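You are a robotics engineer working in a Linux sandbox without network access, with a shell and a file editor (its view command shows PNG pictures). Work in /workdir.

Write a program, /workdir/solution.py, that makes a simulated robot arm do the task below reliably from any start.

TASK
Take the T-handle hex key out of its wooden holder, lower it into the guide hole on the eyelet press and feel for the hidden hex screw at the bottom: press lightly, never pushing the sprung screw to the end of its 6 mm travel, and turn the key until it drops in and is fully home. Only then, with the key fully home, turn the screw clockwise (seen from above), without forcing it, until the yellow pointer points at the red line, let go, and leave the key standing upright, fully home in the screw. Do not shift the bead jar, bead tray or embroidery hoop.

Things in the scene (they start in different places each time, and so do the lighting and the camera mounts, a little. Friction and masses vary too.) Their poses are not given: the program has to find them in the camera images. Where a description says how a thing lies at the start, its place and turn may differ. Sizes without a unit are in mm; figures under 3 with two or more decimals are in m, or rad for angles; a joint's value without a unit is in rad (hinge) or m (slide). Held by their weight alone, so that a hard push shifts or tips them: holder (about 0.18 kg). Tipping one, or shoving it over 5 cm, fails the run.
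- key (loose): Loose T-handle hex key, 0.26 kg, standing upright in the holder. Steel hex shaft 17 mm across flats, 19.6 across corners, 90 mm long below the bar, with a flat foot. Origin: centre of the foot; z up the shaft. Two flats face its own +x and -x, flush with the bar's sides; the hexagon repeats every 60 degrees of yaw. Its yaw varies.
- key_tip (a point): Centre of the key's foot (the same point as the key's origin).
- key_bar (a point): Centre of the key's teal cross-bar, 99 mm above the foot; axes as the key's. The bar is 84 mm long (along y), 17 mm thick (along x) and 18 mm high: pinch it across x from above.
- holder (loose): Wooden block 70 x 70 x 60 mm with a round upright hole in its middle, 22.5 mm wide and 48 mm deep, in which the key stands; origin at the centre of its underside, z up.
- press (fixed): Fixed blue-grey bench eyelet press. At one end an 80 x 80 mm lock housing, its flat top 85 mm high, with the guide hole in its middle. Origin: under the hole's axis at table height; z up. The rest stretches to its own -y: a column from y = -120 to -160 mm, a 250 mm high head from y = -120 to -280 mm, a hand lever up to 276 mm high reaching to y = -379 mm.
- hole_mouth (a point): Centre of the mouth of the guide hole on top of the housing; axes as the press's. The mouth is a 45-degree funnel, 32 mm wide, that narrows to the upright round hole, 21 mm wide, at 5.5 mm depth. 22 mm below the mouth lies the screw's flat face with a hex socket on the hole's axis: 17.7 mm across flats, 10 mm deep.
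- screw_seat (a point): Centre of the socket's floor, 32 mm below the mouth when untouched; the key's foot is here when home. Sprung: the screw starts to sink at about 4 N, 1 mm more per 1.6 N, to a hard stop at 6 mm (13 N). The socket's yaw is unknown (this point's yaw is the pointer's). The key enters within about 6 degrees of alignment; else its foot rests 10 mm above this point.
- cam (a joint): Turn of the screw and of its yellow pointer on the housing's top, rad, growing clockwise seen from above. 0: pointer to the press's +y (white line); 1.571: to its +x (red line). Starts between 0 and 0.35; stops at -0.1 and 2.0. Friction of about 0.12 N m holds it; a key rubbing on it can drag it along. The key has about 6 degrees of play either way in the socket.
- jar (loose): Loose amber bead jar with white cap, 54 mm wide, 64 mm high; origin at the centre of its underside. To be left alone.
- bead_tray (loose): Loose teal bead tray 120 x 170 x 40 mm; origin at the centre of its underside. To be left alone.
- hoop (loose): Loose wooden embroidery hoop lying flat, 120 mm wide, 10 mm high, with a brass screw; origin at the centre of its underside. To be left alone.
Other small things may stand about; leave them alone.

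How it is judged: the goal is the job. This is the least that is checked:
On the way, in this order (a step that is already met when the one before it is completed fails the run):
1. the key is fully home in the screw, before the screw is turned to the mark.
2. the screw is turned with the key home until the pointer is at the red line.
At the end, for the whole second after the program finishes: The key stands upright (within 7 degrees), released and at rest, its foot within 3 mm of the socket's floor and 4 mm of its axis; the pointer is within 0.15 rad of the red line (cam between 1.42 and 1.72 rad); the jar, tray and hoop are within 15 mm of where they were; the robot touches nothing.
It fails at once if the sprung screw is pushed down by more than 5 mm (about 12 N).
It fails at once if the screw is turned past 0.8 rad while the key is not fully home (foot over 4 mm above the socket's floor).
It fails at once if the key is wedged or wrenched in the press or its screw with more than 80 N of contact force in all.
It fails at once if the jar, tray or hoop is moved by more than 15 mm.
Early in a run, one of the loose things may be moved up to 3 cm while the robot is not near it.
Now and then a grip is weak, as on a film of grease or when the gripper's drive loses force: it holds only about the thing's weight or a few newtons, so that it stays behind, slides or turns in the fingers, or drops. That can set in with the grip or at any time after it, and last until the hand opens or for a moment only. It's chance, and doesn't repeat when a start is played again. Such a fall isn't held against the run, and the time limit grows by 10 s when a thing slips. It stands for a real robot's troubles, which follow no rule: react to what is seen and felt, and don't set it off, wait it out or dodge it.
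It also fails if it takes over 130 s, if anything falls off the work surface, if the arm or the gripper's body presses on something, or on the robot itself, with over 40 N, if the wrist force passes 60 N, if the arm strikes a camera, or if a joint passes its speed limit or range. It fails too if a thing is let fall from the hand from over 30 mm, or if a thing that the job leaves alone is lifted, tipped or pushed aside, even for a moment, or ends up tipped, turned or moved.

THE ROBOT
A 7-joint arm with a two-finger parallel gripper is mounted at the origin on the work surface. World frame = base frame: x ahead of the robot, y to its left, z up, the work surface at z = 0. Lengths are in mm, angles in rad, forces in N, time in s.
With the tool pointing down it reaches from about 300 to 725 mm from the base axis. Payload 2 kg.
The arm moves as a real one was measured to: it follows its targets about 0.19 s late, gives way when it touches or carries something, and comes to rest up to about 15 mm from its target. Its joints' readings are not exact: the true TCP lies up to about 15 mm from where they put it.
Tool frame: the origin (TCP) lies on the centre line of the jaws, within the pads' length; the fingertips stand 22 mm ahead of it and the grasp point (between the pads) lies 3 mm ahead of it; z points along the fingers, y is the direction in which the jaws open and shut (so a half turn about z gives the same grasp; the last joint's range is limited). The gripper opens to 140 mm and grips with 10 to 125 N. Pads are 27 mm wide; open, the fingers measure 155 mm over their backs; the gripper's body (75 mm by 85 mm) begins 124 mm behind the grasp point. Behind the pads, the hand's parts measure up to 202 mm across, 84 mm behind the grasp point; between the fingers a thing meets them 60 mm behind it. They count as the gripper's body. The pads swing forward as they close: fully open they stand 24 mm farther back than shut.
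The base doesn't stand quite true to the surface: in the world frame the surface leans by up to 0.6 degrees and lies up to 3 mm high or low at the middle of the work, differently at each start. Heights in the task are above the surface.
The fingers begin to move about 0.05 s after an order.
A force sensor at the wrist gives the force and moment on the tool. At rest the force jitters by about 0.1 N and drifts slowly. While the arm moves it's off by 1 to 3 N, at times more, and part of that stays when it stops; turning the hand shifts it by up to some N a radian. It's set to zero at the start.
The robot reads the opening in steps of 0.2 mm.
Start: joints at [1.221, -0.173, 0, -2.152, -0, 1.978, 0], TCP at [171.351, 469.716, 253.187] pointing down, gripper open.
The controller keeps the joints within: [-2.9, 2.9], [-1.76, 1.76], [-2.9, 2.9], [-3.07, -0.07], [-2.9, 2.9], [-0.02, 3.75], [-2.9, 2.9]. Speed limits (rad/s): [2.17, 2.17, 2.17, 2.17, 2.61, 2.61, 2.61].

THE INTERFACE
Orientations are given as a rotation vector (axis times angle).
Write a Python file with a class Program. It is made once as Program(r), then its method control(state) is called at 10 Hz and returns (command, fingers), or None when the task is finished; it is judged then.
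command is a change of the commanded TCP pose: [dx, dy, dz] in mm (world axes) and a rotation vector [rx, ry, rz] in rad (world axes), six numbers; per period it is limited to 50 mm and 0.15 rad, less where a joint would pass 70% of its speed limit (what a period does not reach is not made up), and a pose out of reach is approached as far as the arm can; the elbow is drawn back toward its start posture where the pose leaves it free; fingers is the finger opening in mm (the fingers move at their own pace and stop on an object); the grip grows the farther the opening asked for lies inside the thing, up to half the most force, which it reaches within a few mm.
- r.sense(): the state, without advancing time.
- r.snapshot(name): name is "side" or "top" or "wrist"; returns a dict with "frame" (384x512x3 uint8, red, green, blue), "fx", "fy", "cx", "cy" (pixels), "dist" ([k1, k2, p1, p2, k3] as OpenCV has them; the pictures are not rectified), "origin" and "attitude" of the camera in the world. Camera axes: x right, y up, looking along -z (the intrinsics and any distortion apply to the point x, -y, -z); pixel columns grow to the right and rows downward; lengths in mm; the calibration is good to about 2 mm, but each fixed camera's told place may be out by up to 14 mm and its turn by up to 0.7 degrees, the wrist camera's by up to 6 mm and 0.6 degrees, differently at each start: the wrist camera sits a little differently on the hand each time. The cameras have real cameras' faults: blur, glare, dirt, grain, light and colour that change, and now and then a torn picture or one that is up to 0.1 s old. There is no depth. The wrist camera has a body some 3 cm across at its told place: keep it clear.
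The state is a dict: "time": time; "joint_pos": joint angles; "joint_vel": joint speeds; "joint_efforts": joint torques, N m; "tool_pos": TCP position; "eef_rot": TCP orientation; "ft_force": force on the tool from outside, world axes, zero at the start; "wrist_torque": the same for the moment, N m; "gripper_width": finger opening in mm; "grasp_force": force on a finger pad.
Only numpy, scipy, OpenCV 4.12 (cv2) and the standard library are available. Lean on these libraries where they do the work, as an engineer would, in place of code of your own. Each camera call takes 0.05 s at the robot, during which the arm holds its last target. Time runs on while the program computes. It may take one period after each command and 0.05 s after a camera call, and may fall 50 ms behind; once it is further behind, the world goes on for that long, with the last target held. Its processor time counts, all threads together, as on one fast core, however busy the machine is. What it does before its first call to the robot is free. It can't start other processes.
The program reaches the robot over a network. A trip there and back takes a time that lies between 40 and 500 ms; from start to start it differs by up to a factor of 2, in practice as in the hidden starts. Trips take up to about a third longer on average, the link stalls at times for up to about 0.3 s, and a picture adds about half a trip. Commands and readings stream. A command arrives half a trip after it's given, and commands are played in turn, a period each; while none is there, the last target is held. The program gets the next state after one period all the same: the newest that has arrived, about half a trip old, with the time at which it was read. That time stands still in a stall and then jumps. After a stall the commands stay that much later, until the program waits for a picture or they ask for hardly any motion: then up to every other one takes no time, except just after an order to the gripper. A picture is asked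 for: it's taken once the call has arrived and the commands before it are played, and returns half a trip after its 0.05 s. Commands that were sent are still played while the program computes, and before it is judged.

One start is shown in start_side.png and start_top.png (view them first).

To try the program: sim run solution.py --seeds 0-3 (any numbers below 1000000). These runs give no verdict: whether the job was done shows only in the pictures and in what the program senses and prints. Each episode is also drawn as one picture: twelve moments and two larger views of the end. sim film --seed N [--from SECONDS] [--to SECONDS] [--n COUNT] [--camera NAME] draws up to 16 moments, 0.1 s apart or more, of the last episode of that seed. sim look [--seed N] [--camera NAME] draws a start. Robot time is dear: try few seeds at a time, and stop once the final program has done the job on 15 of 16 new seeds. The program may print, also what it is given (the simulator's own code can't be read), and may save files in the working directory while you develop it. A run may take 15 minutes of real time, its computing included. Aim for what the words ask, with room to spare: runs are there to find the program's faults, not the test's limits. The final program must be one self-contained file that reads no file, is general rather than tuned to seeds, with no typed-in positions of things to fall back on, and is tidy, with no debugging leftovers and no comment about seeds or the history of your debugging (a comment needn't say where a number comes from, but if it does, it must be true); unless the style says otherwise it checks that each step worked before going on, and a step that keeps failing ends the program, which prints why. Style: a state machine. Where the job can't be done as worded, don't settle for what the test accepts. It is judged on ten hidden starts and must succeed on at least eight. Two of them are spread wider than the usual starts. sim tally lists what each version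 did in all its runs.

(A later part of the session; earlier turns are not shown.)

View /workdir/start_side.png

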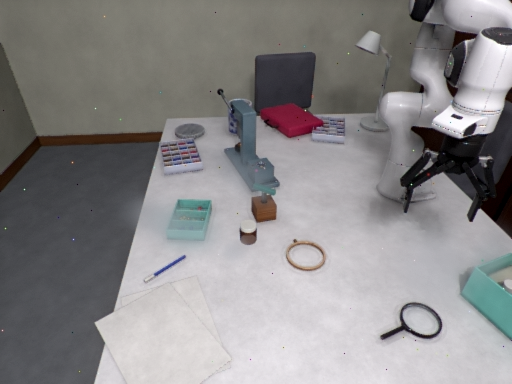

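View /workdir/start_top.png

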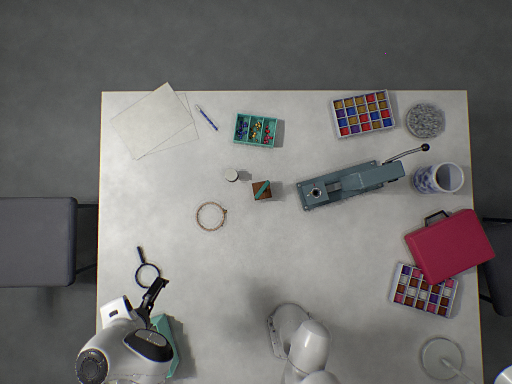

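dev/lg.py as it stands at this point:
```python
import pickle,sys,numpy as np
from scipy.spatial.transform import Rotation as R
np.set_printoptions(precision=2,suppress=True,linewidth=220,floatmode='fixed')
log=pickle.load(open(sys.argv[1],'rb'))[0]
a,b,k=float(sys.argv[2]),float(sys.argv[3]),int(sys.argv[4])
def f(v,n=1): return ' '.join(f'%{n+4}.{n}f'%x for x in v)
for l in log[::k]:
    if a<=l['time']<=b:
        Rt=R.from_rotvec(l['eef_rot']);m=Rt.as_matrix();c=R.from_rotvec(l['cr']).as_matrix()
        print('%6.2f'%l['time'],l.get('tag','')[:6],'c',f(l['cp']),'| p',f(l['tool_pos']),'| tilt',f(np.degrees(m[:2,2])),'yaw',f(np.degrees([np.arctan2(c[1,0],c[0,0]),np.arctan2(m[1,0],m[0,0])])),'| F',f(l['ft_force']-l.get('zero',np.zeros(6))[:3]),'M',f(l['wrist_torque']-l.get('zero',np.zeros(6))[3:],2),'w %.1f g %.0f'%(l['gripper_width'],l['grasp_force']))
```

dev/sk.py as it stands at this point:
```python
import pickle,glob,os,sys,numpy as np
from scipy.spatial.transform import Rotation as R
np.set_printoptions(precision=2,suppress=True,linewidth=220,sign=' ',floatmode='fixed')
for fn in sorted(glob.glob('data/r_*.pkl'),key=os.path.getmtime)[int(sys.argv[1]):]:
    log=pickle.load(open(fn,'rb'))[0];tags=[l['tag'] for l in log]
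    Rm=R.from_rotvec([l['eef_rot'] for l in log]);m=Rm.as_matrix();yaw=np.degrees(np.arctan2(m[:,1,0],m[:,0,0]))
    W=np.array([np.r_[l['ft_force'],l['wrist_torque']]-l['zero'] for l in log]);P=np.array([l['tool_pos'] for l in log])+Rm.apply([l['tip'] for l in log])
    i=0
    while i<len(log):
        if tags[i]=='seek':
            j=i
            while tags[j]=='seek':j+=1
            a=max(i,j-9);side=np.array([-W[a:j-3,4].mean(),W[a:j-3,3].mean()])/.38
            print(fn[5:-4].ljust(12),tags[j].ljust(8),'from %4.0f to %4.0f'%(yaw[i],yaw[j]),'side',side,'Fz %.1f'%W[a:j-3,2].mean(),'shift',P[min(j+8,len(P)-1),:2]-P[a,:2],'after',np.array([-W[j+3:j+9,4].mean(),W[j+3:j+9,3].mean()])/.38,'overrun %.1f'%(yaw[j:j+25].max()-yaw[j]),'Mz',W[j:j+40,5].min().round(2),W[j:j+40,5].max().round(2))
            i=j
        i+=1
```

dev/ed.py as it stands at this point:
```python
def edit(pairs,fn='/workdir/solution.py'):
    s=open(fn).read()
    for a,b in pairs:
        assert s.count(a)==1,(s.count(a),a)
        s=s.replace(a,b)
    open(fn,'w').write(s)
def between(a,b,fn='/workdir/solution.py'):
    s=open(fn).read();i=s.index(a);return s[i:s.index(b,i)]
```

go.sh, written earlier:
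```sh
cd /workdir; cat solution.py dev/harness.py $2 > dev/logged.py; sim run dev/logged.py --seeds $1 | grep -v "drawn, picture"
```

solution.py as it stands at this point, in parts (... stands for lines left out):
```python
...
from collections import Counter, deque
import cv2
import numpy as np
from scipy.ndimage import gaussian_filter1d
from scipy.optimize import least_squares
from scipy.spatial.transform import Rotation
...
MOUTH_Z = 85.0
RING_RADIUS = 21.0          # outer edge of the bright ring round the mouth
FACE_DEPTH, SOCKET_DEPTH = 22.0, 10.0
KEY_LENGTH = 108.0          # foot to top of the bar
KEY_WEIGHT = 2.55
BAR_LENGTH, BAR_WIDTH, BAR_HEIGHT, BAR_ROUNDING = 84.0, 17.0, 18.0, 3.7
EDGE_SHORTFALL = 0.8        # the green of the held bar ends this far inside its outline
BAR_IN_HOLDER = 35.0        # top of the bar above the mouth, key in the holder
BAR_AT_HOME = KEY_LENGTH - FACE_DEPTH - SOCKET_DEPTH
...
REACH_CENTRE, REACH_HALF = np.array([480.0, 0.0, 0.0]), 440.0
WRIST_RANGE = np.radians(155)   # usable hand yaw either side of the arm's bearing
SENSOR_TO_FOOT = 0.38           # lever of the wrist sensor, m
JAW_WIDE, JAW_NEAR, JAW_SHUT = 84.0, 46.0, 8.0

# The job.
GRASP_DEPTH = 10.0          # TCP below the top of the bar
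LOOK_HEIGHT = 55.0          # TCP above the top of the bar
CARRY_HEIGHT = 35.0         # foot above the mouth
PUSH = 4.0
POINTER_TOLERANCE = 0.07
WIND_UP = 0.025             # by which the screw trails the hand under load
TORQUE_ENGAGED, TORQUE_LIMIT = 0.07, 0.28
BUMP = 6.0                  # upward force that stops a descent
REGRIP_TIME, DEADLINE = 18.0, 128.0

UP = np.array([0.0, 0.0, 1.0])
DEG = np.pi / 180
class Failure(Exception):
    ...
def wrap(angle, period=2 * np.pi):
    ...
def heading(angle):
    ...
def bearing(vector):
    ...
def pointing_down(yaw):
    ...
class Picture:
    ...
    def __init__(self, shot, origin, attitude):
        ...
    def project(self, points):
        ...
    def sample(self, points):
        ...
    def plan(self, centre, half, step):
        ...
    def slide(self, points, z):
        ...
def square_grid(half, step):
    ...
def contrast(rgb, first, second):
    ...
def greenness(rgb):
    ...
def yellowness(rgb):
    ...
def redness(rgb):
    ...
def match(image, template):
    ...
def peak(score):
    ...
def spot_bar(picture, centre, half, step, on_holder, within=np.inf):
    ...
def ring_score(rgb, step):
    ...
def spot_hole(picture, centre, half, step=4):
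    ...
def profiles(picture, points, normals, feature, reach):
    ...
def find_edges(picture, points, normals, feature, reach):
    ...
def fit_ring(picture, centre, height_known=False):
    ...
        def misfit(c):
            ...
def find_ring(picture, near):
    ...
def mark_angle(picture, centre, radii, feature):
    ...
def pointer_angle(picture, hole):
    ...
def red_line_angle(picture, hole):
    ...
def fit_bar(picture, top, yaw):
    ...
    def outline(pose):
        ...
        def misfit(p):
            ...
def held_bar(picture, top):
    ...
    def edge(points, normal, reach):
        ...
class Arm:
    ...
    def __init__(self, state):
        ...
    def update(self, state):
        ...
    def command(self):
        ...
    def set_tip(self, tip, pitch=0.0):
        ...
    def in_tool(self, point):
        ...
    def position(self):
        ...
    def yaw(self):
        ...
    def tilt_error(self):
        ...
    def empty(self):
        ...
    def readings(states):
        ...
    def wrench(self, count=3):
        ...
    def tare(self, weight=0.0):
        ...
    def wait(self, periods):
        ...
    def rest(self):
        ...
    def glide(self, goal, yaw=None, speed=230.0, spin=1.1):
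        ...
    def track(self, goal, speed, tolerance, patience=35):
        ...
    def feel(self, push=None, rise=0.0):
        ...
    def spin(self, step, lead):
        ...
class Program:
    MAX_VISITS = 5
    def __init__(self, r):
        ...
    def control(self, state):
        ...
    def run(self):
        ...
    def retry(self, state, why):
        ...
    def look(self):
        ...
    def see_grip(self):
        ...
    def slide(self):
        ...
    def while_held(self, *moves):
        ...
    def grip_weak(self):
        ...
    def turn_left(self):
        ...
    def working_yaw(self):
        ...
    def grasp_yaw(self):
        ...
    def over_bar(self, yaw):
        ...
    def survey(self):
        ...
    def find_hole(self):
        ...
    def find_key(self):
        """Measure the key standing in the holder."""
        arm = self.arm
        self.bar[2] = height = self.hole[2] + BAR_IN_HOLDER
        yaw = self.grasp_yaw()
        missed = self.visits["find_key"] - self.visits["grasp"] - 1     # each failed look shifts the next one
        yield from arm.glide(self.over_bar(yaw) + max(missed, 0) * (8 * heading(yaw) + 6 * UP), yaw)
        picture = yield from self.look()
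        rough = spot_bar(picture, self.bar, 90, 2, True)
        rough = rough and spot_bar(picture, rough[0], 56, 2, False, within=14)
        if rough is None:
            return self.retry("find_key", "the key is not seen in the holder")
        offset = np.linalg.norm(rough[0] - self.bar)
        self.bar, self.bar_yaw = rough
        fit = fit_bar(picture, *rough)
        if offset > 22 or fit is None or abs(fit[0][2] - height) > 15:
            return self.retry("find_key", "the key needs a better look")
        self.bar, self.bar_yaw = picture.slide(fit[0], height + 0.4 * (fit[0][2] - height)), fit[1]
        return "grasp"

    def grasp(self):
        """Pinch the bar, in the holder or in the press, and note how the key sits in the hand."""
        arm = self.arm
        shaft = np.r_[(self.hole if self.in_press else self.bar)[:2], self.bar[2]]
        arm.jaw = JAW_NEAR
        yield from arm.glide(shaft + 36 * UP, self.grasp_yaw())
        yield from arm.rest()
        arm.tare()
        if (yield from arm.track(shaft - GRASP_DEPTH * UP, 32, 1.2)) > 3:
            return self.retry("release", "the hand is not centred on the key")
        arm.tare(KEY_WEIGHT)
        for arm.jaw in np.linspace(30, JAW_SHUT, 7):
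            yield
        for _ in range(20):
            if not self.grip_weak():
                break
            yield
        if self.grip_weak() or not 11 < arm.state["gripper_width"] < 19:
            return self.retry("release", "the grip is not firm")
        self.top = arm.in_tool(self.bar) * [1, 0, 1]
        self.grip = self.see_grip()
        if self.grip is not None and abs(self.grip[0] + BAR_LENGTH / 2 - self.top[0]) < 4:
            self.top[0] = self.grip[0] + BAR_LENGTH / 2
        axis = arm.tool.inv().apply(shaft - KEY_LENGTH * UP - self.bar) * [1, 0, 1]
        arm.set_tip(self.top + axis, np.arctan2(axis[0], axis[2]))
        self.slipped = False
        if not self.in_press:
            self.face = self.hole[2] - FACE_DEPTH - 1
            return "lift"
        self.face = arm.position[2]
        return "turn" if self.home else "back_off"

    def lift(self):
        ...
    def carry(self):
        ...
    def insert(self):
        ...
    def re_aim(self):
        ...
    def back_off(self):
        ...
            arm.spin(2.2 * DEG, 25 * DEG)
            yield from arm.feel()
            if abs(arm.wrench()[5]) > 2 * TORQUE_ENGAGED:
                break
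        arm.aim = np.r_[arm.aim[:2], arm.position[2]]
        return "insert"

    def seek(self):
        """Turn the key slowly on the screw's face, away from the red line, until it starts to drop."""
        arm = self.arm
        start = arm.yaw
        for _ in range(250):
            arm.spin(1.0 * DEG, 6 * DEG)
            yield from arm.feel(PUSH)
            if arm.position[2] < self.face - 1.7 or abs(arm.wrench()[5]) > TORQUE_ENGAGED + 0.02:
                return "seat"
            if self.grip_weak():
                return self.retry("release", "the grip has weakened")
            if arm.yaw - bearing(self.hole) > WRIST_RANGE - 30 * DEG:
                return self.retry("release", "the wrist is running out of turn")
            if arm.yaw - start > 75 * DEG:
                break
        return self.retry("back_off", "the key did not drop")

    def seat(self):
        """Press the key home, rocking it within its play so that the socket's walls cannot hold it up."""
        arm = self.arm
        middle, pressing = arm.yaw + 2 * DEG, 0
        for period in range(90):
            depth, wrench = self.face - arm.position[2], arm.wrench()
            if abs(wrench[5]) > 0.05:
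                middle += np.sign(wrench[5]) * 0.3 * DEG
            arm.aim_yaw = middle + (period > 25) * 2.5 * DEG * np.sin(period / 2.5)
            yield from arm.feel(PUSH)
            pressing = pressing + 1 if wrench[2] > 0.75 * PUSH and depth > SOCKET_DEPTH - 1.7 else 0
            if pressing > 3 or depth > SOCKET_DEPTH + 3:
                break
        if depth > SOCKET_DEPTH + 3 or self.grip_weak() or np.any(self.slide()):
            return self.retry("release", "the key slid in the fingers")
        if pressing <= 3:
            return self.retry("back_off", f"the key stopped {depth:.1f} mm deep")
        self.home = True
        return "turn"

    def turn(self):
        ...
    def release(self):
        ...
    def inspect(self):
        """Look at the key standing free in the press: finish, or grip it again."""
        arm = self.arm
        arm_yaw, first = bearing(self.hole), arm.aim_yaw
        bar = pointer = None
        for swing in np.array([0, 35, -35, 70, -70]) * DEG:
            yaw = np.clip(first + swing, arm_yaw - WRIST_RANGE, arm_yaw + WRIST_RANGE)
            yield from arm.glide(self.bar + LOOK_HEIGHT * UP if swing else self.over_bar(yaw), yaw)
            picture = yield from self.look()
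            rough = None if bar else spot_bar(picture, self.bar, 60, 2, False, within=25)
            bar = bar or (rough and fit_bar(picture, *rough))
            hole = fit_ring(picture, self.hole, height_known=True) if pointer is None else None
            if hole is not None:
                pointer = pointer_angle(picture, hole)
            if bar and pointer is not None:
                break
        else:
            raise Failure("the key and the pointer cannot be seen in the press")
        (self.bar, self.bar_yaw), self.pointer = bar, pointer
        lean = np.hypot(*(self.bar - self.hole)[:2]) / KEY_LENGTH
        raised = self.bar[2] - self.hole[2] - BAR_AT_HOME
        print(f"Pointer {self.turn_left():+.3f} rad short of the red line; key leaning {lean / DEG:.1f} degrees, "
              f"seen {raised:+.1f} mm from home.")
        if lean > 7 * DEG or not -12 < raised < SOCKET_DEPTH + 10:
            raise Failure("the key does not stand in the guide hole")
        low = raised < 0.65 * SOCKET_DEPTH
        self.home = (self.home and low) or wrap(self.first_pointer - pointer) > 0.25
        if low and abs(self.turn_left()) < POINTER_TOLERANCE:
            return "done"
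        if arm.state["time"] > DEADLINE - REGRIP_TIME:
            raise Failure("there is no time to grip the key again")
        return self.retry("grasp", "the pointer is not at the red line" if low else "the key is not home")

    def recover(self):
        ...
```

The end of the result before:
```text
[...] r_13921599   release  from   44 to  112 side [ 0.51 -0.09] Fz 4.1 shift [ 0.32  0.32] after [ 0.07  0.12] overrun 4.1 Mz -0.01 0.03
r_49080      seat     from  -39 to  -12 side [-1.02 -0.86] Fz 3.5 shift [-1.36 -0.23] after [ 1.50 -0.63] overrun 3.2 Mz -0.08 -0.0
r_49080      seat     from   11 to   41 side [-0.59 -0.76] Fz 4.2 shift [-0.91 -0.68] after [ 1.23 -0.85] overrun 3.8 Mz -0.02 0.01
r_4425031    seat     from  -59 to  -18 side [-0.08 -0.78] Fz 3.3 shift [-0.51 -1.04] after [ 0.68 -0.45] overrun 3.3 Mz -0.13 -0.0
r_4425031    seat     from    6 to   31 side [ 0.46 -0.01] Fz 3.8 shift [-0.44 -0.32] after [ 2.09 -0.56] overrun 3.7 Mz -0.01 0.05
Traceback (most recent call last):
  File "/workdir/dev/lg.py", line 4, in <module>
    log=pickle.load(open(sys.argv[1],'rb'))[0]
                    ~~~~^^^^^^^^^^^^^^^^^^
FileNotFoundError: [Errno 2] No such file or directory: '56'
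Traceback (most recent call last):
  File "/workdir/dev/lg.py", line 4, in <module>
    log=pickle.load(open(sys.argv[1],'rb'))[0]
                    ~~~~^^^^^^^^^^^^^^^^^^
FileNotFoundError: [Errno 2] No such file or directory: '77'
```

```bash
cd /workdir; f=data/r_13921599.pkl; python3 dev/lg.py $f 55 68 3; echo; python3 dev/lg.py $f 77 88 3; python3 dev/sk.py 3 | head -3
```

```text
 55.27 insert c 571.3 -129.5 172.6 | p 567.9 -131.4 174.1 | tilt   0.0   0.1 yaw -61.5 -61.7 | F   0.6  -0.1   0.1 M  -0.05  -0.03  -0.01 w 14.7 g 61
 55.57 insert c 571.3 -129.6 171.5 | p 567.9 -131.3 172.9 | tilt   0.0   0.1 yaw -61.5 -61.7 | F   0.5  -0.0  -0.0 M  -0.03  -0.03   0.01 w 14.7 g 61
 55.88 insert c 571.3 -129.6 170.4 | p 568.0 -131.3 172.3 | tilt   0.0   0.1 yaw -61.5 -61.7 | F   0.2  -0.2   1.0 M  -0.05   0.08  -0.00 w 14.7 g 61
 56.17 insert c 571.2 -129.6 169.5 | p 568.0 -131.3 172.2 | tilt   0.0   0.1 yaw -61.5 -61.7 | F   0.2  -0.1   1.5 M  -0.03   0.15  -0.01 w 14.7 g 62
 56.48 insert c 570.9 -129.6 168.9 | p 568.0 -131.3 172.1 | tilt   0.1   0.1 yaw -61.5 -61.7 | F  -0.0   0.1   2.4 M  -0.03   0.22  -0.00 w 14.7 g 62
 56.75 insert c 570.6 -129.6 168.4 | p 568.0 -131.3 172.1 | tilt   0.1   0.1 yaw -61.5 -61.7 | F  -0.1   0.1   2.8 M  -0.01   0.29   0.00 w 14.7 g 62
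 57.07 insert c 570.1 -129.6 168.1 | p 568.1 -131.3 172.1 | tilt   0.1   0.1 yaw -61.5 -61.7 | F  -0.2   0.0   3.4 M   0.01   0.34  -0.00 w 14.7 g 62
 57.38 seek c 569.6 -129.5 168.0 | p 568.0 -131.3 172.0 | tilt   0.1   0.1 yaw -60.5 -61.7 | F  -0.4   0.1   3.9 M   0.01   0.39   0.01 w 14.7 g 62
 57.67 seek c 569.1 -129.5 168.0 | p 568.0 -131.3 171.9 | tilt   0.1   0.1 yaw -57.5 -61.7 | F  -0.3   0.1   4.1 M   0.02   0.39   0.01 w 14.7 g 62
 57.98 seek c 568.6 -129.4 168.0 | p 568.2 -131.2 171.8 | tilt   0.1   0.1 yaw -54.5 -60.5 | F  -0.3   0.1   4.1 M  -0.01   0.34   0.00 w 14.7 g 62
 58.27 seek c 568.2 -129.4 168.1 | p 568.6 -131.0 171.7 | tilt   0.2   0.1 yaw -51.9 -57.8 | F   0.2  -0.1   4.2 M  -0.01   0.29  -0.00 w 14.7 g 62
 58.57 seek c 567.9 -129.4 168.2 | p 568.8 -131.3 171.7 | tilt   0.2   0.1 yaw -49.3 -55.0 | F   0.1  -0.2   4.2 M  -0.07   0.26   0.01 w 14.7 g 62
 58.88 seek c 567.6 -129.4 168.2 | p 568.9 -131.5 171.6 | tilt   0.3   0.1 yaw -46.4 -52.4 | F  -0.1  -0.2   4.3 M  -0.13   0.22  -0.01 w 14.7 g 62
 59.17 seek c 567.4 -129.6 168.3 | p 568.9 -131.6 171.6 | tilt   0.3   0.1 yaw -43.9 -49.9 | F   0.5  -0.7   4.0 M  -0.16   0.23  -0.02 w 14.7 g 62
 59.48 seek c 567.1 -129.8 168.3 | p 568.8 -131.7 171.6 | tilt   0.3   0.1 yaw -41.2 -47.0 | F   0.4  -0.1   4.2 M  -0.18   0.25  -0.00 w 14.7 g 62
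 59.78 seek c 566.9 -130.0 168.4 | p 568.8 -131.8 171.6 | tilt   0.3   0.1 yaw -38.5 -44.5 | F   0.6  -0.3   4.2 M  -0.19   0.25  -0.01 w 14.7 g 62
 60.04 seek c 566.6 -130.2 168.5 | p 568.8 -131.8 171.6 | tilt   0.3   0.1 yaw -36.1 -42.1 | F   0.4  -0.2   4.7 M  -0.19   0.23  -0.00 w 14.7 g 62
 60.38 seek c 566.3 -130.4 168.6 | p 568.8 -131.8 171.6 | tilt   0.3   0.1 yaw -33.1 -39.0 | F   0.6  -0.6   4.4 M  -0.18   0.20  -0.01 w 14.7 g 62
 60.67 seek c 566.1 -130.5 168.7 | p 568.8 -131.9 171.6 | tilt   0.3   0.1 yaw -30.7 -36.7 | F   0.5  -0.4   4.3 M  -0.18   0.20  -0.00 w 14.7 g 62
 60.94 seek c 566.0 -130.8 168.8 | p 568.7 -132.0 171.6 | tilt   0.3   0.1 yaw -28.1 -34.0 | F   0.9  -0.8   4.2 M  -0.21   0.11  -0.01 w 14.7 g 62
 61.28 seek c 566.0 -131.0 168.8 | p 568.7 -132.0 171.6 | tilt   0.3   0.2 yaw -25.1 -31.1 | F   0.9  -0.5   4.3 M  -0.21   0.07  -0.01 w 14.7 g 62
 61.57 seek c 565.9 -131.2 168.8 | p 568.7 -132.1 171.6 | tilt   0.3   0.2 yaw -22.7 -28.7 | F   1.0  -0.3   3.9 M  -0.23   0.10  -0.00 w 14.7 g 62
 61.88 seek c 565.8 -131.5 168.8 | p 568.7 -132.2 171.6 | tilt   0.3   0.2 yaw -19.9 -25.9 | F   0.9  -0.6   4.1 M  -0.24   0.11  -0.00 w 14.7 g 62
 62.18 seek c 565.7 -131.8 168.7 | p 568.6 -132.4 171.5 | tilt   0.3   0.2 yaw -17.3 -23.2 | F   0.7  -0.4   3.8 M  -0.28   0.14  -0.01 w 14.7 g 62
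 62.48 seek c 565.6 -132.0 168.7 | p 568.6 -132.5 171.6 | tilt   0.3   0.2 yaw -14.6 -20.6 | F   0.6  -0.3   4.0 M  -0.22   0.21  -0.00 w 14.7 g 62
 62.77 seek c 565.3 -132.2 168.7 | p 568.6 -132.5 171.5 | tilt   0.3   0.2 yaw -12.1 -18.1 | F   0.7  -0.1   4.1 M  -0.19   0.28  -0.01 w 14.7 g 62
 63.08 seek c 565.2 -132.3 168.7 | p 568.6 -132.6 171.5 | tilt   0.3   0.2 yaw -11.1 -15.3 | F   0.4   0.2   4.0 M  -0.16   0.31   0.00 w 14.7 g 62
 63.35 seek c 564.8 -132.5 168.7 | p 568.6 -132.5 171.5 | tilt   0.3   0.2 yaw  -8.1 -14.0 | F   0.5  -0.4   3.9 M  -0.15   0.31   0.01 w 14.7 g 62
 63.67 seek c 564.5 -132.6 168.7 | p 568.6 -132.5 171.5 | tilt   0.3   0.2 yaw  -6.7 -12.7 | F   0.4   0.1   4.0 M  -0.14   0.30   0.00 w 14.7 g 62
 63.94 seek c 564.1 -132.7 168.8 | p 568.5 -132.5 171.5 | tilt   0.3   0.2 yaw  -4.5 -10.5 | F   0.8   0.1   4.4 M  -0.13   0.28   0.00 w 14.7 g 62
 64.27 seek c 563.8 -132.8 168.9 | p 568.5 -132.5 171.5 | tilt   0.3   0.2 yaw  -2.1  -8.1 | F   0.7  -0.0   4.3 M  -0.10   0.25  -0.00 w 14.7 g 62
 64.55 seek c 563.5 -132.9 169.0 | p 568.5 -132.5 171.5 | tilt   0.3   0.2 yaw  -0.4  -6.4 | F   1.0   0.2   4.1 M  -0.08   0.21  -0.01 w 14.7 g 62
 64.87 seek c 563.2 -132.9 169.0 | p 568.5 -132.5 171.5 | tilt   0.3   0.2 yaw   2.1  -3.9 | F   0.9   0.4   4.4 M  -0.07   0.20  -0.01 w 14.7 g 62
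 65.17 seek c 563.0 -132.9 169.1 | p 568.5 -132.5 171.5 | tilt   0.3   0.2 yaw   4.0  -2.0 | F   1.0   0.2   4.3 M  -0.06   0.17   0.01 w 14.7 g 62
 65.47 seek c 562.9 -133.0 169.2 | p 568.6 -132.5 171.5 | tilt   0.3   0.2 yaw   6.1   0.2 | F   1.3   0.0   4.5 M  -0.20   0.11  -0.00 w 14.7 g 62
 65.78 seek c 562.8 -133.3 169.4 | p 568.5 -132.6 171.5 | tilt   0.3   0.2 yaw   8.4   2.4 | F   1.6  -0.1   4.3 M  -0.28  -0.00  -0.01 w 14.7 g 62
 66.03 seek c 562.9 -133.6 169.4 | p 568.5 -132.7 171.5 | tilt   0.3   0.2 yaw   9.8   3.8 | F   1.9  -0.1   4.1 M  -0.33  -0.04  -0.03 w 14.7 g 62
 66.38 seek c 563.0 -134.0 169.5 | p 568.5 -132.8 171.5 | tilt   0.3   0.2 yaw  12.5   6.5 | F   1.5  -0.3   4.1 M  -0.34  -0.06  -0.00 w 14.7 g 62
 66.67 seek c 563.1 -134.4 169.5 | p 568.5 -132.9 171.5 | tilt   0.3   0.2 yaw  14.4   8.4 | F   1.8  -0.1   4.3 M  -0.33  -0.08  -0.01 w 14.7 g 62
 66.96 seek c 563.3 -134.8 169.5 | p 568.5 -132.9 171.5 | tilt   0.3   0.2 yaw  16.5  10.5 | F   1.6  -0.1   4.2 M  -0.29  -0.06   0.00 w 14.7 g 62
 67.28 seek c 563.4 -135.1 169.5 | p 568.4 -133.0 171.5 | tilt   0.3   0.2 yaw  18.7  12.7 | F   1.8   0.2   4.1 M  -0.21   0.01   0.01 w 14.7 g 62
 67.52 back_o c 563.4 -135.4 173.1 | p 568.4 -133.0 171.5 | tilt   0.3   0.2 yaw  18.7  14.3 | F   1.7   0.0   4.0 M  -0.21  -0.00  -0.00 w 14.7 g 62
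 67.88 back_o c 563.5 -135.7 176.7 | p 568.4 -133.1 171.5 | tilt   0.3   0.2 yaw  18.7  17.0 | F   2.0   0.4   4.1 M  -0.18  -0.01  -0.00 w 14.7 g 62

 77.14 insert c 573.0 -140.5 168.8 | p 569.7 -134.1 171.8 | tilt  -0.5   0.1 yaw  45.1  44.4 | F   1.4   1.9   2.4 M   0.18   0.14   0.01 w 14.7 g 62
 77.46 insert c 572.6 -140.2 168.4 | p 569.8 -134.2 171.7 | tilt  -0.5   0.1 yaw  45.1  44.4 | F   1.4   1.7   2.7 M   0.20   0.23  -0.00 w 14.7 g 62
 77.78 insert c 572.1 -139.9 168.0 | p 569.9 -134.2 171.8 | tilt  -0.5   0.1 yaw  45.1  44.4 | F   1.2   1.8   2.7 M   0.20   0.32   0.02 w 14.7 g 62
 78.08 insert c 571.5 -139.6 167.6 | p 569.9 -134.2 171.6 | tilt  -0.5   0.1 yaw  45.1  44.4 | F   1.0   1.8   3.6 M   0.23   0.40   0.01 w 14.7 g 62
 78.36 insert c 570.8 -139.2 167.5 | p 570.0 -134.2 171.6 | tilt  -0.5   0.1 yaw  45.1  44.4 | F   0.6   1.8   4.1 M   0.24   0.51   0.01 w 14.7 g 62
 78.66 seek c 569.8 -138.8 167.6 | p 569.9 -134.2 171.2 | tilt  -0.4   0.1 yaw  48.1  44.4 | F   0.6   2.0   4.6 M   0.27   0.59   0.01 w 14.7 g 62
 78.98 seek c 568.9 -138.4 167.8 | p 570.0 -134.2 170.8 | tilt  -0.4   0.1 yaw  50.9  44.9 | F   0.4   2.1   5.2 M   0.29   0.62   0.01 w 14.7 g 62
 79.22 seek c 567.8 -137.9 168.2 | p 570.0 -134.2 170.6 | tilt  -0.4   0.1 yaw  52.8  46.8 | F   0.2   2.0   5.4 M   0.30   0.66  -0.01 w 14.7 g 62
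 79.58 seek c 566.8 -137.4 168.6 | p 570.1 -134.2 170.7 | tilt  -0.3   0.1 yaw  55.7  50.1 | F   0.7   2.5   5.6 M   0.45   0.52  -0.01 w 14.7 g 62
 79.88 seek c 566.0 -136.8 169.1 | p 569.9 -134.2 170.9 | tilt  -0.1   0.0 yaw  58.1  52.2 | F   1.0   2.7   5.1 M   0.52   0.40   0.00 w 14.7 g 62
 80.16 seek c 565.5 -136.0 169.4 | p 569.6 -134.0 171.1 | tilt   0.1   0.0 yaw  60.8  54.8 | F   1.2   2.5   5.1 M   0.45   0.30   0.01 w 14.7 g 62
 80.48 seek c 565.1 -135.5 169.6 | p 569.4 -133.8 171.3 | tilt   0.2  -0.0 yaw  63.0  57.4 | F   1.1   2.2   4.3 M   0.30   0.21   0.00 w 14.7 g 62
 80.78 seek c 564.8 -135.1 169.8 | p 569.3 -133.6 171.4 | tilt   0.2  -0.0 yaw  65.9  59.9 | F   1.3   2.2   4.3 M   0.20   0.17   0.00 w 14.7 g 62
 81.06 seek c 564.7 -134.8 169.9 | p 569.2 -133.5 171.5 | tilt   0.3  -0.0 yaw  68.1  62.1 | F   1.5   1.6   4.3 M   0.10   0.13   0.01 w 14.7 g 62
 81.34 seek c 564.5 -134.7 170.0 | p 569.2 -133.4 171.5 | tilt   0.3  -0.0 yaw  70.7  64.7 | F   1.5   1.7   4.6 M   0.05   0.10  -0.00 w 14.7 g 62
 81.67 seek c 564.4 -134.7 170.1 | p 569.2 -133.4 171.5 | tilt   0.3  -0.0 yaw  73.0  67.2 | F   1.5   1.6   4.0 M   0.01   0.09  -0.00 w 14.7 g 62
 81.92 seek c 564.4 -134.7 170.2 | p 569.3 -133.3 171.6 | tilt   0.3  -0.0 yaw  75.2  69.2 | F   1.6   1.4   4.1 M  -0.03   0.07   0.01 w 14.7 g 62
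 82.27 seek c 564.3 -134.8 170.3 | p 569.3 -133.4 171.6 | tilt   0.3  -0.0 yaw  78.1  72.1 | F   1.6   1.5   4.1 M  -0.06   0.06   0.00 w 14.7 g 62
 82.53 seek c 564.3 -134.9 170.3 | p 569.3 -133.3 171.6 | tilt   0.3  -0.0 yaw  80.1  74.1 | F   2.0   1.7   3.9 M  -0.06   0.05   0.01 w 14.7 g 62
 82.88 seek c 564.3 -135.0 170.3 | p 569.3 -133.3 171.6 | tilt   0.3  -0.0 yaw  82.9  77.2 | F   1.5   1.6   4.4 M  -0.04   0.05   0.01 w 14.7 g 62
 83.15 seek c 564.3 -135.1 170.4 | p 569.3 -133.3 171.6 | tilt   0.3  -0.0 yaw  85.2  79.2 | F   1.5   1.7   4.2 M  -0.02   0.04  -0.00 w 14.7 g 62
 83.39 seek c 564.3 -135.1 170.4 | p 569.3 -133.3 171.6 | tilt   0.3  -0.0 yaw  87.3  81.3 | F   1.7   1.9   4.1 M  -0.00   0.05  -0.01 w 14.7 g 62
 83.76 seek c 564.4 -135.2 170.4 | p 569.3 -133.2 171.6 | tilt   0.3  -0.0 yaw  90.3  84.3 | F   2.0   1.9   3.7 M  -0.01  -0.22   0.00 w 14.7 g 62
 84.08 seek c 564.8 -135.2 170.4 | p 569.3 -133.2 171.6 | tilt   0.3  -0.0 yaw  92.7  86.7 | F   1.8   1.9   4.0 M   0.00  -0.18  -0.01 w 14.7 g 62
 84.38 seek c 565.1 -135.2 170.4 | p 569.3 -133.2 171.6 | tilt   0.3  -0.0 yaw  95.2  89.4 | F   1.8   1.8   4.2 M  -0.00  -0.08   0.00 w 14.7 g 62
 84.66 seek c 565.2 -135.2 170.4 | p 569.3 -133.2 171.6 | tilt   0.3  -0.0 yaw  97.8  91.8 | F   1.5   2.0   3.9 M  -0.03  -0.08  -0.01 w 14.7 g 62
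 84.97 seek c 565.4 -135.3 170.4 | p 569.3 -133.1 171.6 | tilt   0.3  -0.0 yaw 100.4  94.4 | F   2.0   1.9   4.1 M  -0.08  -0.18  -0.00 w 14.7 g 62
 85.28 seek c 565.8 -135.5 170.4 | p 569.3 -133.1 171.6 | tilt   0.3  -0.0 yaw 103.0  97.0 | F   2.3   2.1   3.7 M  -0.10  -0.35  -0.01 w 14.7 g 62
 85.58 seek c 566.4 -135.7 170.3 | p 569.4 -133.1 171.6 | tilt   0.3  -0.0 yaw 105.6  99.6 | F   1.7   1.4   3.9 M  -0.13  -0.22  -0.00 w 14.7 g 62
 85.86 seek c 566.9 -135.9 170.2 | p 569.4 -133.1 171.6 | tilt   0.3  -0.0 yaw 108.0 102.0 | F   1.7   2.0   3.7 M  -0.11  -0.26  -0.00 w 14.7 g 62
 86.17 seek c 567.3 -136.1 170.2 | p 569.4 -133.2 171.6 | tilt   0.3  -0.0 yaw 110.7 104.7 | F   2.1   1.8   4.2 M  -0.07  -0.21   0.01 w 14.7 g 62
 86.47 seek c 567.6 -136.2 170.2 | p 569.4 -133.1 171.6 | tilt   0.3  -0.0 yaw 112.9 107.2 | F   1.9   2.0   4.2 M  -0.03  -0.19  -0.00 w 14.7 g 62
 86.78 seek c 568.0 -136.2 170.3 | p 569.4 -133.1 171.6 | tilt   0.3  -0.0 yaw 115.9 110.0 | F   1.8   2.5   4.4 M  -0.00  -0.17  -0.00 w 14.7 g 62
 87.08 releas c 568.3 -136.3 170.8 | p 569.4 -133.0 171.6 | tilt   0.3  -0.0 yaw 117.3 112.3 | F   1.5   2.1   4.3 M   0.01  -0.15  -0.01 w 14.7 g 62
 87.35 releas c 568.5 -136.3 172.0 | p 569.4 -132.9 171.6 | tilt   0.3  -0.0 yaw 117.3 114.8 | F   1.5   2.1   4.2 M   0.01  -0.08  -0.01 w 14.7 g 62
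 87.67 releas c 568.7 -136.3 172.9 | p 569.4 -132.9 171.6 | tilt   0.3  -0.0 yaw 114.9 116.3 | F   1.2   2.6   4.2 M   0.08   0.00   0.00 w 14.7 g 62
 87.98 releas c 568.7 -136.2 174.2 | p 569.5 -132.9 171.7 | tilt   0.3  -0.0 yaw 114.9 116.5 | F   0.8   2.2   4.1 M   0.10   0.13   0.01 w 14.7 g 62
r_7343508    seat     from  -49 to  -20 side [-0.49 -0.36] Fz 3.7 shift [-3.41 -0.18] after [ 0.21  0.26] overrun 4.1 Mz -0.0 0.04
r_10604623   seat     from  -43 to    8 side [-0.42 -0.22] Fz 4.3 shift [-1.46  0.03] after [ 1.55 -0.14] overrun 3.7 Mz -0.1 0.06
r_13935813   seat     from  -42 to  -18 side [-0.56 -0.25] Fz 4.1 shift [-1.28  0.33] after [ 0.96 -0.20] overrun 3.7 Mz -0.03 0.0
```

```bash
cd /workdir; python3 - <<'E'
import sys;sys.path.insert(0,'dev')
from ed import *
edit([
(between('    def seek(self):','    def seat'),'''    def seek(self):
        """Turn the key slowly on the screw's face until it starts to drop.

        The first sweep goes away from the red line. A foot held against the guide's wall can pass over
        the socket, so the sweep back also sways it across the hole.
        """
        arm = self.arm
        for sense, sway in ((1, 0.0), (-1, SWAY)):
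            start, offset = arm.yaw, np.zeros(3)
            for period in range(200):
                dropping = arm.position[2] < self.face - 1.7 or abs(arm.wrench()[5]) > TORQUE_ENGAGED + 0.02
                swept = sense * (arm.yaw - start) > 66 * DEG or sense * (arm.yaw - bearing(self.hole)) > WRIST_RANGE
                if dropping or swept or self.grip_weak():
                    break
                wanted = sway * np.array([np.sin(period / 2.0), np.sin(period / 3.1), 0])
                arm.aim, offset = arm.aim + wanted - offset, wanted
                arm.spin(sense * DEG, 6 * DEG)
                yield from arm.feel(PUSH)
            arm.aim = arm.aim - offset
            if self.grip_weak():
                return self.retry("release", "the grip has weakened")
            if dropping:
                arm.aim_yaw = arm.yaw + sense * 2 * DEG     # about the middle of the play
                return "seat"
        return self.retry("back_off", "the key did not drop")

'''),
('middle, pressing = arm.yaw + 2 * DEG, 0','middle, pressing = arm.aim_yaw, 0'),
('PUSH = 4.0\n','PUSH = 4.0\nSWAY = 6.0                  # of the aim; the sticky arm passes on only a little of it\n'),
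])
E
cat > dev/exp1.py <<'E'

_feel = Arm.feel
def _biased(self, push=None, rise=0.0):
    if self.fresh and push is not None: self.aim = self.aim - 0.18 * getattr(self, 'want', 0)
    yield from _feel(self, push, rise)
Arm.feel = _biased
_Logged = Program
class Program(_Logged):
    MAX_VISITS = 20
    def seek(s):
        a = s.arm; k = s.visits['seek']; y0 = a.yaw; top = y0
        a.want = 1.2 * heading(np.radians([-70, 20, 110, -20, 200, 60][k - 1]))
        g = super().seek(); fz = []
        try:
            while True:
                next(g); top = max(top, a.yaw); fz.append(a.wrench(1)); yield
        except StopIteration as e: out = e.value
        fz = np.array(fz)
        print('TRIAL want', a.want[:2], 'fwd %.0f back %.0f' % ((top - y0) / DEG, (top - a.yaw) / DEG), out, 'Fz', fz[:, 2].min().round(1), fz[:, 2].max().round(1), 'M', abs(fz[:, 3:]).max(0))
        a.want = 0
        return out
    def turn(s):
        a = s.arm; s.face -= 10; s.home = False
        for _ in range(80):
            risen = a.position[2] - s.face
            if risen > 11: break
            yield from a.feel(rise=1.2 if risen < 2 else 0.5)
        for _ in range(12):
            a.aim_yaw -= 2.5 * DEG; yield from a.feel()
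        a.aim = np.r_[a.aim[:2], a.position[2]]
        return 'insert'
E
time bash dev/go.sh 21-23 dev/exp1.py | grep -E "^seed|TRIAL|going|Stopped|peaks|log"
```

```text
seed 21: ran (129.69 s)
  peaks (forces smoothed over 0.04 s; joint_speed as a share of its limit): {'wrist_N': 3.99, 'joint_speed': 0.36}
    log /workdir/data/r_11811345.pkl
    TRIAL want [ 0.41 -1.13] fwd 70 back 34 seat Fz 2.4 4.8 M [1.13 0.73 0.03]
    TRIAL want [1.13 0.41] fwd 27 back -1 seat Fz 3.0 4.5 M [0.27 0.22 0.02]
    TRIAL want [-0.41  1.13] fwd 25 back -1 seat Fz 0.8 4.8 M [0.29 0.68 0.02]
    TRIAL want [ 1.13 -0.41] fwd 30 back -1 seat Fz 1.0 5.0 M [0.62 0.41 0.03]
    Stopped in state 'seek': out of time.
seed 22: ran (129.84 s)
  peaks (forces smoothed over 0.04 s; joint_speed as a share of its limit): {'wrist_N': 4.56, 'joint_speed': 0.41}
    log /workdir/data/r_52254.pkl
    TRIAL want [ 0.41 -1.13] fwd 31 back -0 seat Fz 1.5 5.2 M [0.74 0.42 0.03]
    TRIAL want [1.13 0.41] fwd 70 back 38 seat Fz 2.8 5.4 M [1.45 0.91 0.05]
    TRIAL want [-0.41  1.13] fwd 17 back -1 seat Fz 0.8 3.8 M [0.4  0.26 0.02]
    TRIAL want [ 1.13 -0.41] fwd 35 back -0 seat Fz 0.7 5.0 M [0.41 0.91 0.03]
    Stopped in state 'seek': out of time.
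seed 23: ran (129.82 s)
  peaks (forces smoothed over 0.04 s; joint_speed as a share of its limit): {'wrist_N': 4.01, 'joint_speed': 0.37}
    log /workdir/data/r_7053321.pkl
    TRIAL want [ 0.41 -1.13] fwd 70 back 34 seat Fz 2.2 4.7 M [1.2  0.94 0.03]
    TRIAL want [1.13 0.41] fwd 29 back -1 seat Fz 3.0 4.0 M [0.56 0.2  0.02]
    TRIAL want [-0.41  1.13] fwd 28 back -1 seat Fz 0.6 4.7 M [0.3  0.48 0.02]
    TRIAL want [ 1.13 -0.41] fwd 25 back -1 seat Fz -0.3 5.1 M [0.6  0.55 0.02]
    Stopped in state 'seek': out of time.

real	8m8.577s
user	0m0.115s
sys	0m0.026s
```

```bash
cd /workdir; python3 - <<'E'
import sys;sys.path.insert(0,'dev')
from ed import *
edit([
(between('        shaft = np.r_[(self.hole if','            return self.retry("release", "the hand is not centred'),'''        yaw = self.grasp_yaw()
        # A key loose in the press may lean. The hand pitches with it; the jaws push it upright the other way.
        foot = np.r_[(self.hole if self.in_press else self.bar)[:2], self.bar[2] - KEY_LENGTH]
        along, across, _ = pointing_down(yaw).inv().apply(self.bar - foot)
        arm.set_tip(np.zeros(3), np.arctan2(along, KEY_LENGTH))
        goal = foot + (KEY_LENGTH * UP + along * heading(yaw)) * (1 - GRASP_DEPTH / KEY_LENGTH)
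        arm.jaw = min(JAW_NEAR + 2 * abs(across), JAW_WIDE)
        yield from arm.glide(goal + 46 * UP, yaw)
        yield from arm.rest()
        arm.tare()
        if (yield from arm.track(goal, 32, 1.2)) > 3:
'''),
('for arm.jaw in np.linspace(30, JAW_SHUT, 7):','for arm.jaw in np.r_[np.arange(arm.jaw - 16, JAW_SHUT, -3.7), JAW_SHUT]:'),
('''        axis = arm.tool.inv().apply(shaft - KEY_LENGTH * UP - self.bar) * [1, 0, 1]
''','''        axis = (arm.in_tool(foot) - (self.top if self.in_press else arm.in_tool(self.bar))) * [1, 0, 1]
'''),
('''            rough = None if bar else spot_bar(picture, self.bar, 60, 2, False, within=25)
            bar = bar or (rough and fit_bar(picture, *rough))
''','''            if bar is None:
                rough, bar_picture = spot_bar(picture, self.bar, 70, 2, False, within=30), picture
                bar = rough and fit_bar(picture, *rough)
'''),
('''        if lean > 7 * DEG or not -12 < raised < SOCKET_DEPTH + 10:
            raise Failure("the key does not stand in the guide hole")
        low = raised < 0.65 * SOCKET_DEPTH
''','''        if lean > 14 * DEG or not -20 < raised < SOCKET_DEPTH + 15:
            raise Failure("the key does not stand in the guide hole")
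        # Only a key outside the socket can lean far, and leaning falsifies the height seen.
        raised = SOCKET_DEPTH if lean > 5 * DEG else np.clip(raised, 0, SOCKET_DEPTH)
        self.bar = bar_picture.slide(self.bar, self.hole[2] + BAR_AT_HOME + raised)
        low = raised < 0.65 * SOCKET_DEPTH
'''),
('np.hypot(*(self.bar - self.hole)[:2]) / KEY_LENGTH','np.arctan2(np.hypot(*(self.bar - self.hole)[:2]), KEY_LENGTH)'),
])
E
cat > dev/inj1.py <<'E'
PLANS=[('insert',15,6,17.3,True),('seek',3,999,17.0,False),('carry',45,1,17.3,True),('turn',30,999,17.3,True)]
E
cat dev/inject.py >> dev/inj1.py; rm -rf data/plan_*; time bash dev/go.sh 24-27 dev/inj1.py
```

```text
seed 24: ran (88.73 s, 0.05 s of it while the program computed)
  peaks (forces smoothed over 0.04 s; joint_speed as a share of its limit): {'wrist_N': 3.39, 'joint_speed': 0.35}
  printed:
    log /workdir/data/r_8620811.pkl
       [0.0 find_hole] pos [171.81 470.06 254.07] yaw 70 face None
    INJECT ('insert', 15, 6, 17.3, True)
       [9.2 find_key] pos [509.38 -46.91 205.3 ] yaw -44 face None hole [501.16 -28.49  90.25] mount [ 4.27 -4.94  0.  ] left 1.38
    13 s, find_key: the key needs a better look; going to 'find_key'.
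       [14.3 grasp] pos [670.21 122.04 185.77] yaw -71 face None bar [648.77 121.88 119.29] 
          grip [-43.82  -2.     4.66] [ 0.08 -0.   -9.64]
       [22.2 lift] pos [647.86 123.59  11.29] yaw -72 face 67.3 tip [-1.82  0.   98.36] -0.0036442115156643824
          grip [-43.02  -2.05   4.66] [-1.82 -0.   -9.64]
       [25.9 carry] pos [648.2  122.95  53.96] yaw -72 face 67.3
          grip [-45.82  -2.05   4.66] [-1.82 -0.   -9.64]
       [32.4 insert] pos [500.18 -28.02 101.87] yaw -37 face 67.3
       weak from 34.0
    35 s, insert: the key has dropped; going to 'recover'.
       [35.0 recover] pos [504.51 -31.09 197.32] yaw -37 face 67.3
       [35.7 inspect] pos [505.63 -31.32 198.81] yaw -37 face 67.3
    Pointer +1.373 rad short of the red line; key leaning 7.4 degrees, seen +4.4 mm from home.
    37 s, inspect: the key is not home; going to 'grasp'.
       [36.9 grasp] pos [510.51 -15.76 220.58] yaw -35 face 67.3 bar [493.02 -39.54 176.25] 
          grip [-43.07  -1.3    6.62] [-0.67  0.   -7.68]
       [42.3 back_off] pos [500.52 -29.35  68.26] yaw -37 face 68.3 tip [ -0.95   0.   100.28] 0.0625351585715031
          grip [-43.07  -1.3    6.62] [-1.07  0.   -7.68]
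       [47.7 insert] pos [501.51 -30.1   83.22] yaw -21 face 68.3
    58 s, insert: the key went straight in, so the face is not yet felt; going to 'back_off'.
       [57.7 back_off] pos [501.53 -28.85  58.6 ] yaw -10 face 58.6 tip [ -0.95   0.   100.28] 0.0625351585715031
          grip [-43.07  -0.95   6.62] [-1.07  0.   -7.68]
       [62.1 insert] pos [502.07 -28.92  73.17] yaw 6 face 58.6
       [65.0 seek] pos [500.45 -28.77  68.24] yaw 16 face 68.2
       [69.8 seat] pos [501.21 -29.69  64.5 ] yaw 55 face 68.2
          grip [-42.47  -1.4    6.62] [-1.07  0.   -7.68]
       [74.4 turn] pos [501.81 -28.97  58.73] yaw 57 face 68.2
       [82.3 release] pos [501.15 -28.52  58.61] yaw -32 face 68.2
       [85.5 inspect] pos [505.02 -29.14 168.4 ] yaw -30 face 68.2
    Pointer +0.011 rad short of the red line; key leaning 0.5 degrees, seen +0.5 mm from home.
    Done: the key is home and the pointer is at the red line.
seed 25: ran (93.3 s, 0.06 s of it while the program computed)
  peaks (forces smoothed over 0.04 s; joint_speed as a share of its limit): {'wrist_N': 3.7, 'joint_speed': 0.37}
  printed:
    log /workdir/data/r_1216882.pkl
       [0.0 find_hole] pos [171.8  470.07 254.05] yaw 70 face None
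    INJECT ('carry', 45, 1, 17.3, True)
       [11.5 find_key] pos [ 541.09 -244.37  208.95] yaw -66 face None hole [ 531.14 -229.6    93.93] mount [-3.32 -3.94  0.  ] left 1.52
       [16.2 grasp] pos [484.32 129.08 185.93] yaw 39 face None bar [510.79 112.77 127.74] 
          grip [-40.81  -1.1    5.84] [-1.21 -0.   -8.46]
       [22.3 lift] pos [512.84 114.05  19.74] yaw 39 face 70.9 tip [ 1.15  0.   99.54] -0.021035229012418295
          grip [-48.11   0.25   5.84] [ 1.19 -0.   -8.46]
    27 s, lift: the key slipped; going to 'release'.
       [27.4 release] pos [512.31 113.61  50.67] yaw 39 face 70.9
       [29.2 find_key] pos [508.67 112.45 144.55] yaw 39 face 70.9 hole [ 531.14 -229.6    93.93] mount [-3.32 -3.94  0.  ] left 1.52
       [30.6 grasp] pos [506.12 127.48 180.94] yaw 40 face 70.9 bar [509.85 113.35 128.34] 
          grip [-40.21  -1.1    6.94] [-0.71 -0.   -7.36]
       [36.3 lift] pos [512.16 114.56  20.34] yaw 45 face 70.9 tip [  1.81  -0.   100.64] 0.006844339237883269
          grip [-40.11  -1.15   6.94] [ 1.79 -0.   -7.36]
       [40.7 carry] pos [512.31 114.75  59.76] yaw 45 face 70.9
       weak from 45.2333
          grip [-40.71  -1.05   6.94] [ 1.79 -0.   -7.36]
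       [49.1 insert] pos [ 530.3  -229.73   99.86] yaw -33 face 70.9
    49 s, insert: the key has dropped; going to 'recover'.
       [49.3 recover] pos [ 529.34 -228.78  199.51] yaw -33 face 70.9
       [50.1 inspect] pos [ 529.81 -228.61  199.48] yaw -33 face 70.9
    Pointer +1.523 rad short of the red line; key leaning 1.3 degrees, seen -4.6 mm from home.
    51 s, inspect: the pointer is not at the red line; going to 'grasp'.
       [51.4 grasp] pos [ 542.18 -212.43  225.01] yaw -33 face 70.9 bar [ 532.43 -227.96  169.93] 
          grip [-41.73  -1.2    5.23] [-0.03 -0.   -9.07]
       [57.0 back_off] pos [ 531.58 -229.04   61.93] yaw -38 face 61.9 tip [ 0.08  0.   98.93] -0.10053889159021746
          grip [-41.73  -1.2    5.23] [ 0.27 -0.   -9.07]
       [62.7 insert] pos [ 532.59 -229.13   77.5 ] yaw -27 face 61.9
       [66.1 seek] pos [ 530.51 -228.57   72.05] yaw -13 face 72.1
       [71.8 seat] pos [ 529.94 -229.41   68.27] yaw 19 face 72.1
          grip [-41.03  -1.2    5.23] [ 0.27 -0.   -9.07]
       [76.5 turn] pos [ 530.67 -229.61   62.26] yaw 22 face 72.1
       [85.8 release] pos [ 531.92 -228.99   62.23] yaw -73 face 72.1
       [89.4 inspect] pos [ 536.84 -229.64  165.93] yaw -71 face 72.1
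    Pointer -0.022 rad short of the red line; key leaning 1.2 degrees, seen +1.3 mm from home.
    Done: the key is home and the pointer is at the red line.
seed 26: ran (70.61 s, 0.05 s of it while the program computed)
  peaks (forces smoothed over 0.04 s; joint_speed as a share of its limit): {'wrist_N': 3.58, 'joint_speed': 0.37}
  printed:
    log /workdir/data/r_11170599.pkl
       [0.0 find_hole] pos [171.81 470.06 254.07] yaw 70 face None
    INJECT ('turn', 30, 999, 17.3, True)
       [10.4 find_key] pos [619.37 -15.47 205.83] yaw -44 face None hole [605.76 -10.26  91.7 ] mount [-6.73 -1.18  0.  ] left 1.39
    15 s, find_key: the key needs a better look; going to 'find_key'.
       [16.7 grasp] pos [442.08  51.66 188.15] yaw 59 face None bar [462.87  32.54 124.99] 
          grip [-41.14  -1.05   7.58] [-1.24 -0.   -6.72]
       [22.4 lift] pos [464.62  33.88  16.99] yaw 55 face 68.7 tip [  0.66   0.   101.28] -0.10761092729842654
          grip [-41.24  -1.15   7.58] [ 0.86 -0.   -6.72]
       [26.7 carry] pos [464.66  34.36  55.57] yaw 55 face 68.7
          grip [-41.74  -1.4    7.58] [ 0.86 -0.   -6.72]
       [34.0 insert] pos [606.38 -11.36  99.83] yaw -27 face 68.7
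       [43.6 seek] pos [608.27 -11.08  69.08] yaw -27 face 69.1
       [50.1 seat] pos [606.71  -9.61  65.44] yaw 15 face 69.1
          grip [-41.24  -1.4    7.58] [ 0.86 -0.   -6.72]
       [54.7 turn] pos [606.89  -9.56  59.16] yaw 18 face 69.1
       weak from 58.4667
       [63.2 release] pos [607.31 -11.04  58.67] yaw -70 face 69.1
       [66.6 inspect] pos [609.25  -7.78 162.37] yaw -68 face 69.1
    Pointer +0.002 rad short of the red line; key leaning 0.3 degrees, seen -1.9 mm from home.
    Done: the key is home and the pointer is at the red line.
seed 27: ran (96.26 s, 0.12 s of it while the program computed)
  peaks (forces smoothed over 0.04 s; joint_speed as a share of its limit): {'wrist_N': 4.07, 'joint_speed': 0.37}
  printed:
    log /workdir/data/r_2611252.pkl
       [0.0 find_hole] pos [171.8  470.07 254.07] yaw 70 face None
    INJECT ('seek', 3, 999, 17.0, False)
       [12.2 find_key] pos [ 677.24 -167.6   204.13] yaw -57 face None hole [ 670.35 -161.49   92.82] mount [0.17 5.87 0.  ] left 1.29
       [17.2 grasp] pos [441.53 246.68 181.95] yaw -49 face None bar [425.4  235.69 125.68] 
          grip [-42.83   0.     4.57] [-0.13  0.   -9.73]
       [25.4 lift] pos [425.91 237.    17.68] yaw -51 face 69.8 tip [-0.87  0.   98.27] -0.025015365250998796
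          grip [-42.93   0.     4.57] [-0.83  0.   -9.73]
       [29.7 carry] pos [426.6  237.23  57.31] yaw -51 face 69.8
          grip [-43.03  -0.05   4.57] [-0.83  0.   -9.73]
       [40.1 insert] pos [ 670.85 -161.48   99.7 ] yaw -48 face 69.8
       [50.2 seek] pos [ 670.48 -161.84   69.24] yaw -48 face 69.2
       weak from 50.5833
    51 s, seek: the grip has weakened; going to 'release'.
       [51.4 release] pos [ 672.01 -161.79   68.23] yaw -44 face 69.2
       [54.8 inspect] pos [ 673.9  -162.84  170.54] yaw -41 face 69.2
    Pointer +1.295 rad short of the red line; key leaning 7.9 degrees, seen +12.8 mm from home.
    56 s, inspect: the key is not home; going to 'grasp'.
       [56.4 grasp] pos [ 684.1  -147.59  223.34] yaw -41 face 69.2 bar [ 658.84 -152.86  178.82] 
          grip [-42.74   0.25   4.39] [ 0.26  0.   -9.91]
       [64.9 back_off] pos [ 670.8  -160.97   70.82] yaw -41 face 70.8 tip [ 0.01  0.   99.04] 0.3945348622266728
          grip [-42.74   0.35   4.39] [-0.74  0.   -9.91]
       [69.8 insert] pos [ 669.69 -162.38   85.69] yaw -30 face 70.8
       [75.6 seek] pos [ 669.62 -163.09   71.45] yaw -16 face 71.5
       [78.3 seat] pos [ 668.94 -162.99   69.58] yaw -1 face 71.5
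          grip [-42.54   0.35   4.39] [-0.74  0.   -9.91]
       [81.6 turn] pos [ 669.67 -163.35   61.14] yaw 1 face 71.5
       [88.9 release] pos [ 669.6  -159.96   61.63] yaw -75 face 71.5
       [92.3 inspect] pos [ 671.24 -156.6   163.95] yaw -73 face 71.5
    Pointer +0.027 rad short of the red line; key leaning 0.7 degrees, seen -1.8 mm from home.
    Done: the key is home and the pointer is at the red line.
4 run

real	5m25.585s
user	0m0.080s
sys	0m0.037s
```

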